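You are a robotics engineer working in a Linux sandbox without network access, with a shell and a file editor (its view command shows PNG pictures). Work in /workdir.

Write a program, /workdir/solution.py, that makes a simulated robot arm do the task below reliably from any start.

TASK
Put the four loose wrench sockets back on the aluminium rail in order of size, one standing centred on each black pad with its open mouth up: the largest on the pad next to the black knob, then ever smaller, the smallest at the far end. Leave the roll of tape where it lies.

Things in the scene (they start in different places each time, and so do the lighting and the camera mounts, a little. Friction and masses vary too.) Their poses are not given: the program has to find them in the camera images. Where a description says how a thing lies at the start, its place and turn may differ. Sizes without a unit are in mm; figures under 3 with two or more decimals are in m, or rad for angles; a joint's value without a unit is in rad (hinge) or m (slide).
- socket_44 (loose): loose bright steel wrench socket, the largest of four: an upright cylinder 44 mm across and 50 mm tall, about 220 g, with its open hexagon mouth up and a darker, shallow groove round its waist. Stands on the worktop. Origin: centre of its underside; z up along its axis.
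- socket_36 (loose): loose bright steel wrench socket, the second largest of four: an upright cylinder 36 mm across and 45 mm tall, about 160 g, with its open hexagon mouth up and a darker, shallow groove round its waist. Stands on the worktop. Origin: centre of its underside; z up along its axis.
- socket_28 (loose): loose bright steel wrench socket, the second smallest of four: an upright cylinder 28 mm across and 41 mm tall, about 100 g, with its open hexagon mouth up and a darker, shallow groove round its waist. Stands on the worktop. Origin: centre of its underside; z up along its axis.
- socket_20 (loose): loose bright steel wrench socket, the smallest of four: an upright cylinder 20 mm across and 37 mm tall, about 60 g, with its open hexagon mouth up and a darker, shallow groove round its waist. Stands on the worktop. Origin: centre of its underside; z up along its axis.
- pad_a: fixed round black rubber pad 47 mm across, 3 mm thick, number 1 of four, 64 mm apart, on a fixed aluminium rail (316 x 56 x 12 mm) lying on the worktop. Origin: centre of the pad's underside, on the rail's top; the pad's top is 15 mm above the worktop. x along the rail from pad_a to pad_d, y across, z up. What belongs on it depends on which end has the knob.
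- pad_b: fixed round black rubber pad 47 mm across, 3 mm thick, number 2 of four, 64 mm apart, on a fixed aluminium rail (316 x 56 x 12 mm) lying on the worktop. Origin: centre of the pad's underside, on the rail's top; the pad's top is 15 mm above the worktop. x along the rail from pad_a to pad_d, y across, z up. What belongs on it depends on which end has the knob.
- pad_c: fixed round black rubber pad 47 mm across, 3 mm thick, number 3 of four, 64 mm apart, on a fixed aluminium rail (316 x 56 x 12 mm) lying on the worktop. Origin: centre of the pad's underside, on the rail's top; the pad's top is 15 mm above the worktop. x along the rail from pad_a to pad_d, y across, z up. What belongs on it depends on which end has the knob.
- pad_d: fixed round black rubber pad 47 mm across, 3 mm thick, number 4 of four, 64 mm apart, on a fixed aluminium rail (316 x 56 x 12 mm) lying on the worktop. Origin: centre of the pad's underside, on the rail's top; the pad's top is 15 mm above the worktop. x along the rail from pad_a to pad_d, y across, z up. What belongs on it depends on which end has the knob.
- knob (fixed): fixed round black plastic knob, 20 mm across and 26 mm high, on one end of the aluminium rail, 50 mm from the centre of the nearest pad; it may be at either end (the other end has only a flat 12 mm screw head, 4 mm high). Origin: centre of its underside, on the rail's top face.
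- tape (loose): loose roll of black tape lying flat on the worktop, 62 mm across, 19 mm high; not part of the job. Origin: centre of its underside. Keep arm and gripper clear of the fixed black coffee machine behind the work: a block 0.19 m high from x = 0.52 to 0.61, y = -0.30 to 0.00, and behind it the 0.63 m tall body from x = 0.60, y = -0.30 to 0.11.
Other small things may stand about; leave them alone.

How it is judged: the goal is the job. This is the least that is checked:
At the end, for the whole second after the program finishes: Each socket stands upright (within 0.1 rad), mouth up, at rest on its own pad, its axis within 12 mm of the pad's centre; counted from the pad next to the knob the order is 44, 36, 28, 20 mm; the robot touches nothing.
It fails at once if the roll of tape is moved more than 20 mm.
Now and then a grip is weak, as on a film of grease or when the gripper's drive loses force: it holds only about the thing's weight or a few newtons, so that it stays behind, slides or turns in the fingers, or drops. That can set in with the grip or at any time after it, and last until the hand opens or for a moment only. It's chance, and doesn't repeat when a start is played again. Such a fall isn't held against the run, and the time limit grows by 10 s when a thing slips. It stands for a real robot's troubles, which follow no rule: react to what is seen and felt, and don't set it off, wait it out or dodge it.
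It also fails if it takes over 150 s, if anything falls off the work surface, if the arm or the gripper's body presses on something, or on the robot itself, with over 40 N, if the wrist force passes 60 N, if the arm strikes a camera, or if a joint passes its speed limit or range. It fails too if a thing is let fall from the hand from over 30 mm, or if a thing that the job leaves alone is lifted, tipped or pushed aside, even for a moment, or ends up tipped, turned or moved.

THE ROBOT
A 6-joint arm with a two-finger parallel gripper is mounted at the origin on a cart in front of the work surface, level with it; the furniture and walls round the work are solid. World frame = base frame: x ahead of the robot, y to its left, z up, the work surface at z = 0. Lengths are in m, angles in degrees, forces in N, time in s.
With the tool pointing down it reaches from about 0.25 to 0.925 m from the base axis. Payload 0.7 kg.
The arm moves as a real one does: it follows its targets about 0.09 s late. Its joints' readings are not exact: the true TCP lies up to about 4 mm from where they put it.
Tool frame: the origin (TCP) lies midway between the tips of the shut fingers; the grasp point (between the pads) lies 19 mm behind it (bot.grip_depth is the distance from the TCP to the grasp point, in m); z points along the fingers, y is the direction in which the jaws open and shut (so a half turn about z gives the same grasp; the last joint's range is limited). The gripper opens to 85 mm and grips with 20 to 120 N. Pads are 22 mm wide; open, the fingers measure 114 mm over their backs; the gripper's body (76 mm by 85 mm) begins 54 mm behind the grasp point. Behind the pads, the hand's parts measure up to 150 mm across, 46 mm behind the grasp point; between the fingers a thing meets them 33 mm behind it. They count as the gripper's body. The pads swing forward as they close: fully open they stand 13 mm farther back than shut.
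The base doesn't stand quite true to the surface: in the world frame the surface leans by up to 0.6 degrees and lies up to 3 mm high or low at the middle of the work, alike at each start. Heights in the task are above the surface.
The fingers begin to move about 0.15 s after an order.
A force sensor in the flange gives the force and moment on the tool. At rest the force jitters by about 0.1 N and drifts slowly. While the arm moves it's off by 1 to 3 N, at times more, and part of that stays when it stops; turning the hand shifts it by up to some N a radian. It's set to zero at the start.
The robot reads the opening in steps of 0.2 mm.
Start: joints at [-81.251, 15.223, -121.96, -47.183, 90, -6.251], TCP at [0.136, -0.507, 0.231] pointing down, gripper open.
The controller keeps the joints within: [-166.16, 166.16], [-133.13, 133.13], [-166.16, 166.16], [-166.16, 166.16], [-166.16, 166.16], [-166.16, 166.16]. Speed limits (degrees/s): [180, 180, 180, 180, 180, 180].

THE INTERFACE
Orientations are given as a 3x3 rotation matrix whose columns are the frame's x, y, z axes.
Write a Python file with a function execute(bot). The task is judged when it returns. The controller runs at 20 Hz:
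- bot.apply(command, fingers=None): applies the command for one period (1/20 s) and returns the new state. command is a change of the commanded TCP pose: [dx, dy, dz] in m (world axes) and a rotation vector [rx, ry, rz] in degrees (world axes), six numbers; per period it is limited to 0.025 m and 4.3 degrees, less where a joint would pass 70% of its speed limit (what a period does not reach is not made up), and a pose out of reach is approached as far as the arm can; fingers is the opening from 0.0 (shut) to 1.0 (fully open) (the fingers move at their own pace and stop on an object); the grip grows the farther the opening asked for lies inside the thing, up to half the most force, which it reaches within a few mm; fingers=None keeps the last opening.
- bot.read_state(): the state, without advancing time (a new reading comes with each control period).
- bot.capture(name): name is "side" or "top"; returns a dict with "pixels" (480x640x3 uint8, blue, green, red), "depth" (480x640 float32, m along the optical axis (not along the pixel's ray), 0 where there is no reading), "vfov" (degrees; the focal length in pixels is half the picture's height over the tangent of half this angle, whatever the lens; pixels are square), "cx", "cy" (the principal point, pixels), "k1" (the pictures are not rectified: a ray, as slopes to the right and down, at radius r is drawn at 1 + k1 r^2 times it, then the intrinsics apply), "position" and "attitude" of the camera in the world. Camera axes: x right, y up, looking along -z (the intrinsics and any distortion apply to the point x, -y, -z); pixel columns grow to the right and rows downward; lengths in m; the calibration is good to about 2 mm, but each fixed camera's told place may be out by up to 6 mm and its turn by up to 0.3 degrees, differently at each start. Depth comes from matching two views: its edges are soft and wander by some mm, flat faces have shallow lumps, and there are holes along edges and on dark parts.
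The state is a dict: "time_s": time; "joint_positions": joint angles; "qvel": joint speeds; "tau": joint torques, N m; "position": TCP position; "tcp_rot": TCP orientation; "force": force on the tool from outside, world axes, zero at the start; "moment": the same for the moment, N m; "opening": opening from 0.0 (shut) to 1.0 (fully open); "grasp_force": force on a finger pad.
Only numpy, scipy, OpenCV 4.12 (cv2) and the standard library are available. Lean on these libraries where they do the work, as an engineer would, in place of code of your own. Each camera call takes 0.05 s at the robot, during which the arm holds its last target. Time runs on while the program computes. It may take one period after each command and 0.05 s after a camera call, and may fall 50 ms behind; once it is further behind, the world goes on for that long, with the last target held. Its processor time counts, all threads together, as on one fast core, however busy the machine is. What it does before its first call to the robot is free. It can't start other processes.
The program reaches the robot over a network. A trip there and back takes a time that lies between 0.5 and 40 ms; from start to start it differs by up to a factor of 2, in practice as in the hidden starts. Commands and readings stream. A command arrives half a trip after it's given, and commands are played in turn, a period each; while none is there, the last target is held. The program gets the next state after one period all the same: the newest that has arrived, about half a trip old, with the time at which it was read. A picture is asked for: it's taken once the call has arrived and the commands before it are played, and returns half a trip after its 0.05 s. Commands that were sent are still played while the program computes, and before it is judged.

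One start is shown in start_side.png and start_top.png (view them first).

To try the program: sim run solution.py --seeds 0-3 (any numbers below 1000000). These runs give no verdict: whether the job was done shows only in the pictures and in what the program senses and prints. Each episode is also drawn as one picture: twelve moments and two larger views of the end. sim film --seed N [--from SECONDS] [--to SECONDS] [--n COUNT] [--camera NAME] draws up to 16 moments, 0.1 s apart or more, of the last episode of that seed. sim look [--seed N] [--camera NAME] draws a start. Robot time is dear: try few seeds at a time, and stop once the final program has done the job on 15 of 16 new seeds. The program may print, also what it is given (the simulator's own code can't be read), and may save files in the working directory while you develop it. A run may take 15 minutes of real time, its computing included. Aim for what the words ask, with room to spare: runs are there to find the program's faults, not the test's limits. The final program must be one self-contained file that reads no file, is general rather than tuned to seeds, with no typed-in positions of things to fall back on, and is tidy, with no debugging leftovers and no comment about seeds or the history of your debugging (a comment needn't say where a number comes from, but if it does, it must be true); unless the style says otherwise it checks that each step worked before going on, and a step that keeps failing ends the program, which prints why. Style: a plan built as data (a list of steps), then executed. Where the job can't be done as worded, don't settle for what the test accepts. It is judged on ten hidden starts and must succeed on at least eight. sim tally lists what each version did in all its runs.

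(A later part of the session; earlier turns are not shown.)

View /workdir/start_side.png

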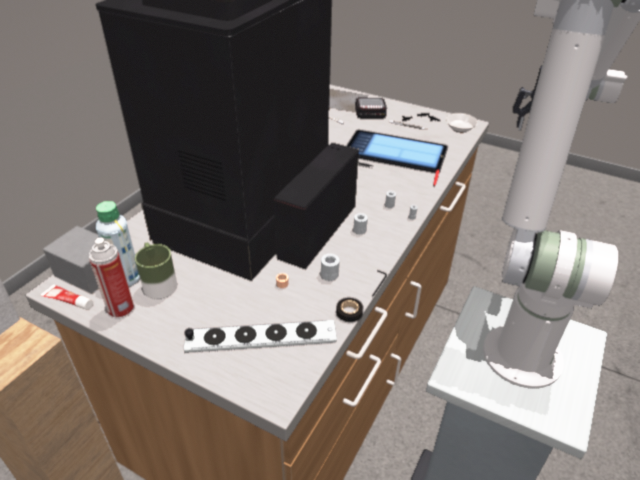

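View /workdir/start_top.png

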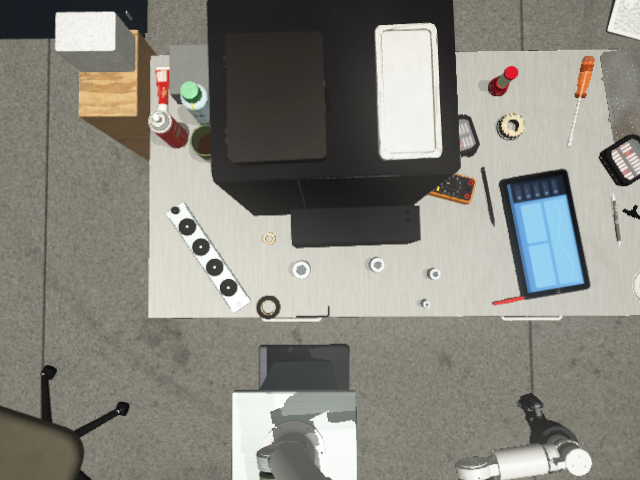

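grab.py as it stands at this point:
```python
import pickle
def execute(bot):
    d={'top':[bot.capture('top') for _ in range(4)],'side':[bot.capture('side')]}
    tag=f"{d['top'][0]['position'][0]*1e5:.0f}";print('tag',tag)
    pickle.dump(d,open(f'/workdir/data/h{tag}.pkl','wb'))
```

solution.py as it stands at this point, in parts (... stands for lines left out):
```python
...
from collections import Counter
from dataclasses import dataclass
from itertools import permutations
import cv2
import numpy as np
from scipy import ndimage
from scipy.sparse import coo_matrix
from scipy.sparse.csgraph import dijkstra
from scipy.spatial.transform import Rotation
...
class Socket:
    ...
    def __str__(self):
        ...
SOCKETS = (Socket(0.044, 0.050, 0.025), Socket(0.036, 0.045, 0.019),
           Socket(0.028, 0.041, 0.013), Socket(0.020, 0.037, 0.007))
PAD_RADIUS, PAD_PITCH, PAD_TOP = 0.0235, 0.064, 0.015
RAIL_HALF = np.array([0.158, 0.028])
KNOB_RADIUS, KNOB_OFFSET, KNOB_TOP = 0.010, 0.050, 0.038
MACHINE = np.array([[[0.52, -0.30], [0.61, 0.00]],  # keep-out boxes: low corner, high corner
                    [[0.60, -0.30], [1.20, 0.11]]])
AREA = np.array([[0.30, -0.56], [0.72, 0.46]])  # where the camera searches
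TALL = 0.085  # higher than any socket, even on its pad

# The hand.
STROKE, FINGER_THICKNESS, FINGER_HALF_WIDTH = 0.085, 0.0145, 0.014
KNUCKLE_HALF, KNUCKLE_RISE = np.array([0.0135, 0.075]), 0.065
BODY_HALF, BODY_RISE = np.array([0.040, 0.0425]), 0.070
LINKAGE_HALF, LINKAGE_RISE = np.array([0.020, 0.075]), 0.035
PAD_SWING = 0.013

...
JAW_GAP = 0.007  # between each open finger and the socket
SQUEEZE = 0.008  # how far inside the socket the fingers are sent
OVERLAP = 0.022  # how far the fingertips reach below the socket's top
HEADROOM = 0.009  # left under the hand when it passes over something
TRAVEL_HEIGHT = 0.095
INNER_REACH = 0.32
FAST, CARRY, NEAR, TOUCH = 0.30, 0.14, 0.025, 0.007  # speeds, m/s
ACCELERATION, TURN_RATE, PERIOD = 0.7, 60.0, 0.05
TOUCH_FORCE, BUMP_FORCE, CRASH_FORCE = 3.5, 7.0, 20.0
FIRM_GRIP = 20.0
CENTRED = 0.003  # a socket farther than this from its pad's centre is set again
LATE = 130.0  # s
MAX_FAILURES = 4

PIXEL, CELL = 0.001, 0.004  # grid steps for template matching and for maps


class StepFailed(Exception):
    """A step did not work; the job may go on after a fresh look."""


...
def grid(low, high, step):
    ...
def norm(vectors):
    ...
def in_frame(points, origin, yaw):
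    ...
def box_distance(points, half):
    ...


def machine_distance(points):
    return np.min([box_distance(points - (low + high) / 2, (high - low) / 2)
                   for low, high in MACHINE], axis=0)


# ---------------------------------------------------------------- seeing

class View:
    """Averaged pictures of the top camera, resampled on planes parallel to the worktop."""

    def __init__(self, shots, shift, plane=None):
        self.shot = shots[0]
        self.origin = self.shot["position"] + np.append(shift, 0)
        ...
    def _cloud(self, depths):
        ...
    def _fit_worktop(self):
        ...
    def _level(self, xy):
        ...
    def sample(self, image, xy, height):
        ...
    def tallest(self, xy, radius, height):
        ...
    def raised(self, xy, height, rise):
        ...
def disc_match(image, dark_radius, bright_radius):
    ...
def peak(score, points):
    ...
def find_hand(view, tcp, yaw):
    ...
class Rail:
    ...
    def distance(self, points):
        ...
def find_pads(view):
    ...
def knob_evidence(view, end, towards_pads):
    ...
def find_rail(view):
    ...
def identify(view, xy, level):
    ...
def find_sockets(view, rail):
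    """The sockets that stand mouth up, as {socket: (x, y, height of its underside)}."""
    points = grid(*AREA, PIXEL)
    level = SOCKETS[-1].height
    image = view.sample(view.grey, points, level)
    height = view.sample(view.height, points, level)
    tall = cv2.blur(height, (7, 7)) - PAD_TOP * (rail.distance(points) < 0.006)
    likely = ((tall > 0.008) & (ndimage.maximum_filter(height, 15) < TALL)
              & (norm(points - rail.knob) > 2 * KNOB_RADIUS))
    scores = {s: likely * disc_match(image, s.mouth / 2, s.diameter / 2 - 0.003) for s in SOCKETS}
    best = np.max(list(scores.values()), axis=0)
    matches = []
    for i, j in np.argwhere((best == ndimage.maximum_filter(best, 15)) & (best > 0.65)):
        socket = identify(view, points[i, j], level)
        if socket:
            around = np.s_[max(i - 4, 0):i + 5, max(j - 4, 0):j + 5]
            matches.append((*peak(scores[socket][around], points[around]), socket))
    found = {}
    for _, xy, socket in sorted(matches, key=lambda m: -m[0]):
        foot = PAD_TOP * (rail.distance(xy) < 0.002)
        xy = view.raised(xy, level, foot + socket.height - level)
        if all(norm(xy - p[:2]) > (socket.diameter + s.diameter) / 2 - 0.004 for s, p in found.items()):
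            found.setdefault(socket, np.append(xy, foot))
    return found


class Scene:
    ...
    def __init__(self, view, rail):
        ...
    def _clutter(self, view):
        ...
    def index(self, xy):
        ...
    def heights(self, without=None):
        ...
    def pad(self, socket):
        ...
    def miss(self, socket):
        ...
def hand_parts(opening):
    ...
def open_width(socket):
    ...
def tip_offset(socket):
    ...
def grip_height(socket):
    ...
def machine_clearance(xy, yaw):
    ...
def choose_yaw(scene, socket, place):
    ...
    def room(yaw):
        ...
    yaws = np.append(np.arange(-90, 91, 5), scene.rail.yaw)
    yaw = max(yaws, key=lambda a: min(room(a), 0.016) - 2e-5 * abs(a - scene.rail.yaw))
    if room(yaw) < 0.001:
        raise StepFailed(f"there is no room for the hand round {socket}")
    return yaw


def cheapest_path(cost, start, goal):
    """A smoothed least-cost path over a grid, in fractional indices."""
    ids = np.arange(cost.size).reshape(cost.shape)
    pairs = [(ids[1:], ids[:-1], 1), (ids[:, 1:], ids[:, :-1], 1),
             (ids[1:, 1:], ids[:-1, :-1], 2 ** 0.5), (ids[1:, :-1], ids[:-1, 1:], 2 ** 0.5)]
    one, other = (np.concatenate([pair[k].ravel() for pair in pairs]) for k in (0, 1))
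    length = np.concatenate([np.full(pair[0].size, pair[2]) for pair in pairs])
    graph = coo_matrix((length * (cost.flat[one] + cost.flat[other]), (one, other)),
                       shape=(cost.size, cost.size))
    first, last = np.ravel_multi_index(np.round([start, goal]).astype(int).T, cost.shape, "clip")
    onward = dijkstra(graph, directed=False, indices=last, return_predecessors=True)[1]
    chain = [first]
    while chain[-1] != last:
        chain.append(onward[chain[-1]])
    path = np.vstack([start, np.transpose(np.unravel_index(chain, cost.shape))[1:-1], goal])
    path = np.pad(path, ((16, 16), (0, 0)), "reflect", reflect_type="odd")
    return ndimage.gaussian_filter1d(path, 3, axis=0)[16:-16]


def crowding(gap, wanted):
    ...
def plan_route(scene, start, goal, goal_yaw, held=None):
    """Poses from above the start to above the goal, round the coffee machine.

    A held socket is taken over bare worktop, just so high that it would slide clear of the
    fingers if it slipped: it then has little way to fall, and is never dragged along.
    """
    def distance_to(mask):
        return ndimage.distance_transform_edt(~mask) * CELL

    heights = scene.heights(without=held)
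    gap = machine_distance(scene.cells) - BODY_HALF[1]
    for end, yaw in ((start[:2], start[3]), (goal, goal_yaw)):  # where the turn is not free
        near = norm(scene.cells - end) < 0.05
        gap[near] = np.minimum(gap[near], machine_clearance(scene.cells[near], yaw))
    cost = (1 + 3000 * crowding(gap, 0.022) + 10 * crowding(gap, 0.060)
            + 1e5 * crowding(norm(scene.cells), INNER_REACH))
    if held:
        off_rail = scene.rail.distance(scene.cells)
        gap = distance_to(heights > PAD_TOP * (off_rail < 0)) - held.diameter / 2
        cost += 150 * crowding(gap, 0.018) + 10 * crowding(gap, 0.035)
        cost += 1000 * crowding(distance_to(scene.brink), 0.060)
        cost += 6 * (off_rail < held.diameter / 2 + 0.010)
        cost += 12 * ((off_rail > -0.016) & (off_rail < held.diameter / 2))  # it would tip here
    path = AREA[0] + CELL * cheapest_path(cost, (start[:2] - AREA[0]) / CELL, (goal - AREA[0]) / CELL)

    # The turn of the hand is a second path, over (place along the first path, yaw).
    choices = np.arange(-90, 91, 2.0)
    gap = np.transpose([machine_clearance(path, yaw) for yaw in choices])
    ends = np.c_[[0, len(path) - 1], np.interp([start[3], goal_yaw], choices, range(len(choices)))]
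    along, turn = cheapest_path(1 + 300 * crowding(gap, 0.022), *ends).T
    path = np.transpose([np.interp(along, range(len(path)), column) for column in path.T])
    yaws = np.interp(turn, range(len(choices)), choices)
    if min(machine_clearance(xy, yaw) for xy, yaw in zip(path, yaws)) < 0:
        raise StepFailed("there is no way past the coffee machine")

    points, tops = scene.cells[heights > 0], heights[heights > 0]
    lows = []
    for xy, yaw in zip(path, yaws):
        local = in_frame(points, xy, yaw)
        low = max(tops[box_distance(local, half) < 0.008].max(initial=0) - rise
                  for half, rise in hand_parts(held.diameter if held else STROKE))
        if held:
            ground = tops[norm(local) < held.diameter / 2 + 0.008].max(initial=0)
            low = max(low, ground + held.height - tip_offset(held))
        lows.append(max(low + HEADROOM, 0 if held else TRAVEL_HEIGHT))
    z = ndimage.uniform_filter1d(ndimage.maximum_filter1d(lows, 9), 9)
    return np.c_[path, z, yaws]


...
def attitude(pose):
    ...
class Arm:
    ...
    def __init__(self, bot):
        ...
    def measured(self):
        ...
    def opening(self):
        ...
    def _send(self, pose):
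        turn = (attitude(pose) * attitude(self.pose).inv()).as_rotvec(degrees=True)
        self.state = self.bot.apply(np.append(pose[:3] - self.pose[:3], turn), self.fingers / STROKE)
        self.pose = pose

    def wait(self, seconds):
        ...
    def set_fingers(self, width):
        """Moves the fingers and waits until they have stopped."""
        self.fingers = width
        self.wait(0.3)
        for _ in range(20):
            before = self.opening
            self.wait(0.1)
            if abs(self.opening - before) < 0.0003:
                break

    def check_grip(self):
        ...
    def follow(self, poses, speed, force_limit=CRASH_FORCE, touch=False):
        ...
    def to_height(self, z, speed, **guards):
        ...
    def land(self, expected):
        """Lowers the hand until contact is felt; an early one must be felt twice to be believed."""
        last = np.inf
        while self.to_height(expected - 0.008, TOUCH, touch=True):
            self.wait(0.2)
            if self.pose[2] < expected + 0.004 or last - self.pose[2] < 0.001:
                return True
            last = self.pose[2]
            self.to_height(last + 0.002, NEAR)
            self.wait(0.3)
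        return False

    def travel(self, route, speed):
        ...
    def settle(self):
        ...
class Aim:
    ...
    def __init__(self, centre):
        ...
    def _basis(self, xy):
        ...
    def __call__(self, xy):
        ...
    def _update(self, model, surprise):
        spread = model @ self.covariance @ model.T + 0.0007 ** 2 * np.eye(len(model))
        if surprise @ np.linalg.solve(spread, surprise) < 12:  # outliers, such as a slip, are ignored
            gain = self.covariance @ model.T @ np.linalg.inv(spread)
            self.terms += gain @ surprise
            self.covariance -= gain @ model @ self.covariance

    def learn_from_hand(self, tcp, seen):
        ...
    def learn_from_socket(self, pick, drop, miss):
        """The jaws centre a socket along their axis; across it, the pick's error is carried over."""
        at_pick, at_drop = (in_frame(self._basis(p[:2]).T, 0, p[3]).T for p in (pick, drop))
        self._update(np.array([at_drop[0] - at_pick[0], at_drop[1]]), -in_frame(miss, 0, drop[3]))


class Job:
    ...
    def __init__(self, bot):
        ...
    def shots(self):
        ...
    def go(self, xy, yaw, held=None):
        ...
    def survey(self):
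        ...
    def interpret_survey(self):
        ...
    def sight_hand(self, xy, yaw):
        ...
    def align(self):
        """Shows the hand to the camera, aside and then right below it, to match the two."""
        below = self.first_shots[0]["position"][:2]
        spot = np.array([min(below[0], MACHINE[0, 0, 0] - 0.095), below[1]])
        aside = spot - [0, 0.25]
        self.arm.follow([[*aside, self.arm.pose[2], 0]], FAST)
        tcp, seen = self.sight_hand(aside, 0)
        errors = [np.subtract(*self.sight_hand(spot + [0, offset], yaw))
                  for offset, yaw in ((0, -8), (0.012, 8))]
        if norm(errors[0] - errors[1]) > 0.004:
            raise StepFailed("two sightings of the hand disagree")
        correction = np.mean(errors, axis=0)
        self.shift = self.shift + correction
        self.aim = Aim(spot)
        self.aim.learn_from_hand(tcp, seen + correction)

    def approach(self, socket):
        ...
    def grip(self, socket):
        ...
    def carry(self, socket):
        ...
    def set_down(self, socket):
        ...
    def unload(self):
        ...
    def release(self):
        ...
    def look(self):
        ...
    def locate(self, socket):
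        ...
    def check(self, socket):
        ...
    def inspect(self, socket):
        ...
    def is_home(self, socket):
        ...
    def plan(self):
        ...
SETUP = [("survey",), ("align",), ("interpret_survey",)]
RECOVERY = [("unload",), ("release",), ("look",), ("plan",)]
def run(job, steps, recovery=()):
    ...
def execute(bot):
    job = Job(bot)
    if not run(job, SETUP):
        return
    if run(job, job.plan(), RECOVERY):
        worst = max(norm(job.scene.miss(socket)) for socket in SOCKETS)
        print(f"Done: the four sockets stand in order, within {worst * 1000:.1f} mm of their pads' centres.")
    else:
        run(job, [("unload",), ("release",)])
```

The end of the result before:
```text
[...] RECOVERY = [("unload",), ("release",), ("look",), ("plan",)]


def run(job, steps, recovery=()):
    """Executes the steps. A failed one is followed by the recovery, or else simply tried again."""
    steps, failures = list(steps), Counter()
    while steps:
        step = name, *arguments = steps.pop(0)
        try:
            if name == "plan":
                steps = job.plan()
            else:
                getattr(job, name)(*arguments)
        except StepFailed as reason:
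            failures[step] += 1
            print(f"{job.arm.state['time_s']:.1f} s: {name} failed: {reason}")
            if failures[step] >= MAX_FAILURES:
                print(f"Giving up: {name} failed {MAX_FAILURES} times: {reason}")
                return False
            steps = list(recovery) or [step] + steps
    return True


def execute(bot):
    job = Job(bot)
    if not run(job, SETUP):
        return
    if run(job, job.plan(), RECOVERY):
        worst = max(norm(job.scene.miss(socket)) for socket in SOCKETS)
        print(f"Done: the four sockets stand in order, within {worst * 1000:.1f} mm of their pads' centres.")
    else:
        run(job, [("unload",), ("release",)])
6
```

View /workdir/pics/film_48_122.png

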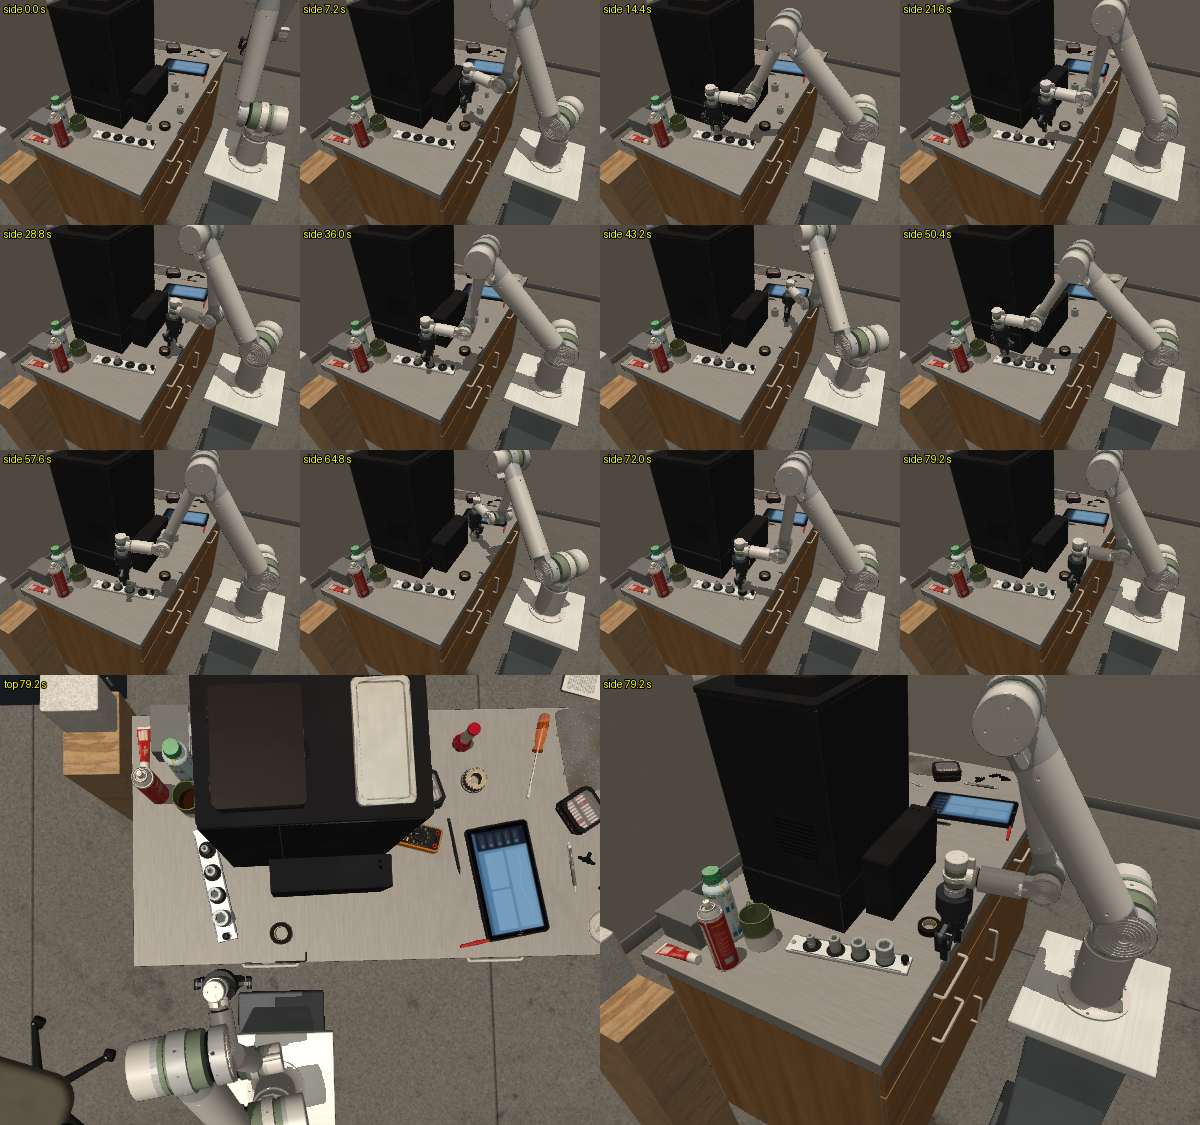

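```bash
cd /workdir; cp solution.py cal.py; cat >> cal.py <<'E'

import pickle
def execute(bot):
    j=Job(bot);L=[];o=j.shots
    def shots():
        r=o();L.append((r,j.arm.measured()));return r
    j.shots=shots;j.survey();j.align();pickle.dump(L,open(f'/workdir/data/cal{L[0][0][0]["position"][0]*1e5:.0f}.p','wb'))
E
sim run cal.py --seeds 2,110 | grep ^seed
cat > t8.py <<'E'
import pickle,glob
from solution import *
for f in glob.glob('data/cal*.p'):
    L=pickle.load(open(f,'rb'));v0=View(L[0][0],np.zeros(2));V=[(View(s,np.zeros(2),v0.plane),p) for s,p in L[2:]]
    ref=[find_hand(v,p[:3],p[3]) for v,p in V];print(f,[(round(float(c),1),((x-p[:2])*1e3).round(1)) for (c,x),(v,p) in zip(ref,V)])
    G=[v.grey.copy() for v,_ in V];res=[]
    for x in np.arange(.37,.48,.012):
        for y in np.arange(-.03,.09,.01):
            r=norm(v0.cloud[...,:2]-[x,y]);m=cv2.GaussianBlur(((r<.031)&(r>.019)).astype('f4'),(0,0),.6);e=[]
            for (v,p),g,(c0,x0) in zip(V,G,ref):
                v.grey=np.minimum(g,g*(1-m)+25*m);c,xy=find_hand(v,p[:3],p[3]);e.append(xy-x0)
            res.append((norm(np.mean(e,0))*1e3,norm(e[0]-e[1])*1e3,c))
    res=np.array(res);print('max bias, disagreement',res.max(0).round(1),'min contrast',res[:,2].min().round(1),'share>4',(res[:,1]>4).mean())
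E
python3 t8.py
```

```text
seed 2: ran (8.89 s, 0.84 s of it while the program computed)
seed 110: ran (8.91 s, 0.88 s of it while the program computed)
seed 2 drawn, picture: /workdir/pics/film_50_2.png
seed 110 drawn, picture: /workdir/pics/film_50_110.png
data/cal44628.p [(4.7, array([ 6.5, -1.1])), (4.6, array([ 5.4, -0.4]))]
max bias, disagreement [ 7.3 14.1  4.7] min contrast 2.8 share>4 0.025
data/cal43684.p [(3.6, array([-8.2, -3.2])), (4.1, array([-9., -3.]))]
max bias, disagreement [4.5 9.6 4.3] min contrast 2.6 share>4 0.016666666666666666
```

```bash
cd /workdir; python3 - <<'E'
s=open('solution.py').read()
def cut(a,b,new):
    global s
    i=s.index(a);j=s.index(b,i);s=s[:i]+new+s[j:]
def rep(a,b):
    global s
    assert s.count(a)==1,a
    s=s.replace(a,b)
rep('''def cheapest_path(''','''def sighting_spot(scene, camera):
    """A place below the camera where the knuckles' ends have nothing dark beneath them."""
    front = MACHINE[0, 0, 0]
    spots = grid([front - 0.115, camera[1] - 0.035], [front - 0.075, camera[1] + 0.025], 0.01)
    spots = spots.reshape(-1, 2)
    ends = spots[:, None] + [[0, SECOND_SIGHTING / 2 + side * KNUCKLE_HALF[1]] for side in (-1, 1)]
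    room = distance_to(scene.clutter > 0)[tuple(scene.index(ends).T)].min(axis=0)
    return spots[np.argmax(np.minimum(room, 0.03) - 0.01 * norm(spots - spots.mean(axis=0)))]


def cheapest_path(''')
rep('''    def distance_to(mask):
        return ndimage.distance_transform_edt(~mask) * CELL

''','')
rep('''# ---------------------------------------------------------------- seeing
''','''def distance_to(mask):
    """For each cell of a map, the distance to the nearest cell in the mask."""
    return ndimage.distance_transform_edt(~mask) * CELL


# ---------------------------------------------------------------- seeing
''')
cut('        below = self.first_shots','        aside =','''        spot = sighting_spot(self.scene, self.first_shots[0]["position"])
''')
rep("((0, -8), (0.012, 8))","((0, -8), (SECOND_SIGHTING, 8))")
cut("# The hand.","PIXEL, CELL",'''# The hand. _HALF: half sizes across and along the jaws' axis; _RISE: height over the TCP.
STROKE, FINGER_THICKNESS, FINGER_HALF_WIDTH = 0.085, 0.0145, 0.014
KNUCKLE_HALF, KNUCKLE_RISE = np.array([0.0135, 0.075]), 0.065  # as the camera sees them
LINKAGE_HALF, LINKAGE_RISE = np.array([0.020, 0.075]), 0.035  # room kept for the fingers' links
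BODY_HALF, BODY_RISE = np.array([0.040, 0.0425]), 0.070
PAD_SWING = 0.013  # how much farther back the fingertips stand when fully open

# The way of working.
JAW_GAP = 0.007  # between each open finger and the socket
SQUEEZE = 0.008  # how far inside the socket the fingers are sent
OVERLAP = 0.022  # how far the fingertips reach below the socket's top
HEADROOM = 0.009  # left under the hand when it passes over something
TRAVEL_HEIGHT = 0.095  # of the empty hand
INNER_REACH = 0.32  # the TCP keeps this far from the base axis
SECOND_SIGHTING = 0.012  # how far the hand moves between two sightings below the camera
FAST, CARRY, NEAR, TOUCH = 0.30, 0.14, 0.025, 0.007  # speeds, m/s
ACCELERATION, TURN_RATE, PERIOD = 0.7, 60.0, 0.05
TOUCH_FORCE, BUMP_FORCE, CRASH_FORCE, FIRM_GRIP = 3.5, 7.0, 20.0, 20.0
CENTRED = 0.003  # a socket farther than this from its pad's centre is set again
LATE = 130.0  # s; after this there is hardly time to set a socket again
MAX_FAILURES = 4  # of the same step

''')
rep('''        while self.to_height(expected - 0.008, TOUCH, touch=True):
            self.wait(0.2)
            if self.pose[2] < expected + 0.004 or last - self.pose[2] < 0.001:
''','''        for _ in range(8):
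            if not self.to_height(expected - 0.008, TOUCH, touch=True):
                return False
            self.wait(0.2)
            if self.pose[2] < expected + 0.004 or abs(last - self.pose[2]) < 0.001:
''')
rep('''            self.wait(0.3)
        return False
''','''            self.wait(0.3)
        raise StepFailed("the force gives no clear sign of landing")
''')
rep('''    path = AREA[0] + CELL * cheapest_path(cost, (start[:2] - AREA[0]) / CELL, (goal - AREA[0]) / CELL)
''','''    path = AREA[0] + CELL * cheapest_path(cost, *(np.array([start[:2], goal]) - AREA[0]) / CELL)
''')
rep('''        if all(norm(xy - p[:2]) > (socket.diameter + s.diameter) / 2 - 0.004 for s, p in found.items()):
''','''        gaps = [norm(xy - p[:2]) - (socket.diameter + s.diameter) / 2 for s, p in found.items()]
        if min(gaps, default=0) > -0.004:
''')
rep('''        self.state = self.bot.apply(np.append(pose[:3] - self.pose[:3], turn), self.fingers / STROKE)
''','''        command = np.append(pose[:3] - self.pose[:3], turn)
        self.state = self.bot.apply(command, self.fingers / STROKE)
''')
rep("# outliers, such as a slip, are ignored","# else an outlier, such as a slip")
rep("The jaws centre a socket along their axis; across it, the pick's error is carried over.","The jaws centre a socket along their axis; across it, the pick's error stays.")
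rep('''        print(f"Done: the four sockets stand in order, within {worst * 1000:.1f} mm of their pads' centres.")''','''        print(f"Done: the four sockets stand in order, centred to {worst * 1000:.1f} mm.")''')
open('solution.py','w').write(s)
E
awk 'length>100' solution.py; python3 - <<'E'
import pickle,glob,sys
sys.path.insert(0,'/workdir')
from solution import *
for f in sorted(glob.glob('/workdir/data/s*.pkl')):
    v=View(pickle.load(open(f,'rb'))['top'],np.zeros(2));sc=Scene(v,find_rail(v));p=sighting_spot(sc,v.origin);print(f[-8:-4],len(sc.sockets),p[0].round(3),(p[1]-v.origin[1]).round(3),end=' | ')
E
sim run solution.py --seeds 2000-2007
```

```text
a/s0 4 0.425 -0.015 | a/s1 4 0.425 -0.005 | s106 4 0.425 -0.005 | s110 4 0.425 -0.005 | s111 4 0.425 -0.005 | s115 4 0.425 -0.005 | s117 4 0.425 -0.005 | s120 4 0.445 -0.035 | s122 4 0.435 0.015 | s124 4 0.425 -0.005 | s126 4 0.425 -0.005 | s132 4 0.425 -0.015 | s133 4 0.425 -0.005 | s137 4 0.425 -0.005 | a/s2 4 0.425 -0.005 | a/s3 4 0.425 -0.005 | a/s4 4 0.425 -0.005 | a/s5 4 0.425 -0.005 | a/s6 4 0.425 -0.005 | a/s7 4 0.425 -0.005 | seed 2000: ran (77.07 s, 3.18 s of it while the program computed)
  peaks (forces smoothed over 0.04 s; joint_speed as a share of its limit): {'wrist_N': 11.06, 'joint_speed': 0.49}
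  printed:
    Done: the four sockets stand in order, centred to 2.2 mm.
seed 2001: ran (91.54 s, 3.55 s of it while the program computed)
  peaks (forces smoothed over 0.04 s; joint_speed as a share of its limit): {'wrist_N': 13.31, 'joint_speed': 0.47}
  printed:
    60.5 s: carry failed: the grip on the 44 mm socket is weak (17 N)
    Done: the four sockets stand in order, centred to 1.2 mm.
seed 2002: ran (77.04 s, 3.14 s of it while the program computed)
  peaks (forces smoothed over 0.04 s; joint_speed as a share of its limit): {'wrist_N': 10.1, 'joint_speed': 0.51}
  printed:
    Done: the four sockets stand in order, centred to 1.1 mm.
seed 2003: ran (56.95 s, 3.64 s of it while the program computed)
  peaks (forces smoothed over 0.04 s; joint_speed as a share of its limit): {'wrist_N': 9.45, 'joint_speed': 0.45}
  printed:
    11.7 s: carry failed: the grip on the 44 mm socket is weak (20 N)
    48.7 s: approach failed: there is no room for the hand round the 20 mm socket
    50.5 s: approach failed: there is no room for the hand round the 20 mm socket
    52.4 s: approach failed: there is no room for the hand round the 20 mm socket
    54.3 s: approach failed: there is no room for the hand round the 20 mm socket
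    Giving up: approach failed 4 times: there is no room for the hand round the 20 mm socket
seed 2004: ran (78.63 s, 3.34 s of it while the program computed)
  peaks (forces smoothed over 0.04 s; joint_speed as a share of its limit): {'wrist_N': 9.13, 'joint_speed': 0.47}
  printed:
    Done: the four sockets stand in order, centred to 2.6 mm.
seed 2005: ran (77.84 s, 3.08 s of it while the program computed)
  peaks (forces smoothed over 0.04 s; joint_speed as a share of its limit): {'wrist_N': 12.55, 'joint_speed': 0.46}
  printed:
    Done: the four sockets stand in order, centred to 0.8 mm.
seed 2006: ran (78.53 s, 3.06 s of it while the program computed)
  peaks (forces smoothed over 0.04 s; joint_speed as a share of its limit): {'wrist_N': 14.26, 'joint_speed': 0.47}
  printed:
    Done: the four sockets stand in order, centred to 1.6 mm.
seed 2007: ran (77.32 s, 3.15 s of it while the program computed)
  peaks (forces smoothed over 0.04 s; joint_speed as a share of its limit): {'wrist_N': 11.68, 'joint_speed': 0.46}
  printed:
    Done: the four sockets stand in order, centred to 1.2 mm.
seed 2000 drawn, picture: /workdir/pics/film_58_2000.png
seed 2001 drawn, picture: /workdir/pics/film_58_2001.png
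seed 2002 drawn, picture: /workdir/pics/film_58_2002.png
seed 2003 drawn, picture: /workdir/pics/film_58_2003.png
seed 2004 drawn, picture: /workdir/pics/film_58_2004.png
seed 2005 drawn, picture: /workdir/pics/film_58_2005.png
seed 2006 drawn, picture: /workdir/pics/film_58_2006.png
seed 2007 drawn, picture: /workdir/pics/film_58_2007.png
8 run
```

```bash
cd /workdir; t=$(sim run grab.py --seeds 2003 | grep tag | awk '{print $2}'); mv data/h$t.pkl data/s2003.pkl; cat > t9.py <<'E'
import pickle
from solution import *
v=View(pickle.load(open('data/s2003.pkl','rb'))['top'],np.zeros(2));r=find_rail(v);sc=Scene(v,r);print(sc.sockets,r)
a=cv2.resize(cv2.applyColorMap(np.clip(sc.heights()/.06*255,0,255).astype('u1'),cv2.COLORMAP_TURBO),None,fx=5,fy=5,interpolation=0)[::-1,::-1]
b=cv2.resize(v.sample(v.colour,grid(*AREA,PIXEL),.02).astype('u1'),a.shape[1::-1])[::-1,::-1]
cv2.imwrite('t.png',np.vstack([a,b]))
E
python3 t9.py
```

View /workdir/t.png

View /workdir/pics/film_58_2003.png

```text
{Socket(diameter=0.036, height=0.045, mouth=0.019): array([ 0.42095251, -0.19735558,  0.        ]), Socket(diameter=0.044, height=0.05, mouth=0.025): array([0.44556518, 0.01631355, 0.        ]), Socket(diameter=0.028, height=0.041, mouth=0.013): array([ 0.5242979 , -0.37359341,  0.        ]), Socket(diameter=0.02, height=0.037, mouth=0.007): array([ 0.482     , -0.27724762,  0.        ])} Rail(pads=array([[0.46049702, 0.15695825],
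       [0.51320939, 0.19300624],
       [0.56592177, 0.22905422],
       [0.61863414, 0.2651022 ]]), knob=array([0.41922495, 0.12873386]), yaw=np.float64(34.366734148891595))
```

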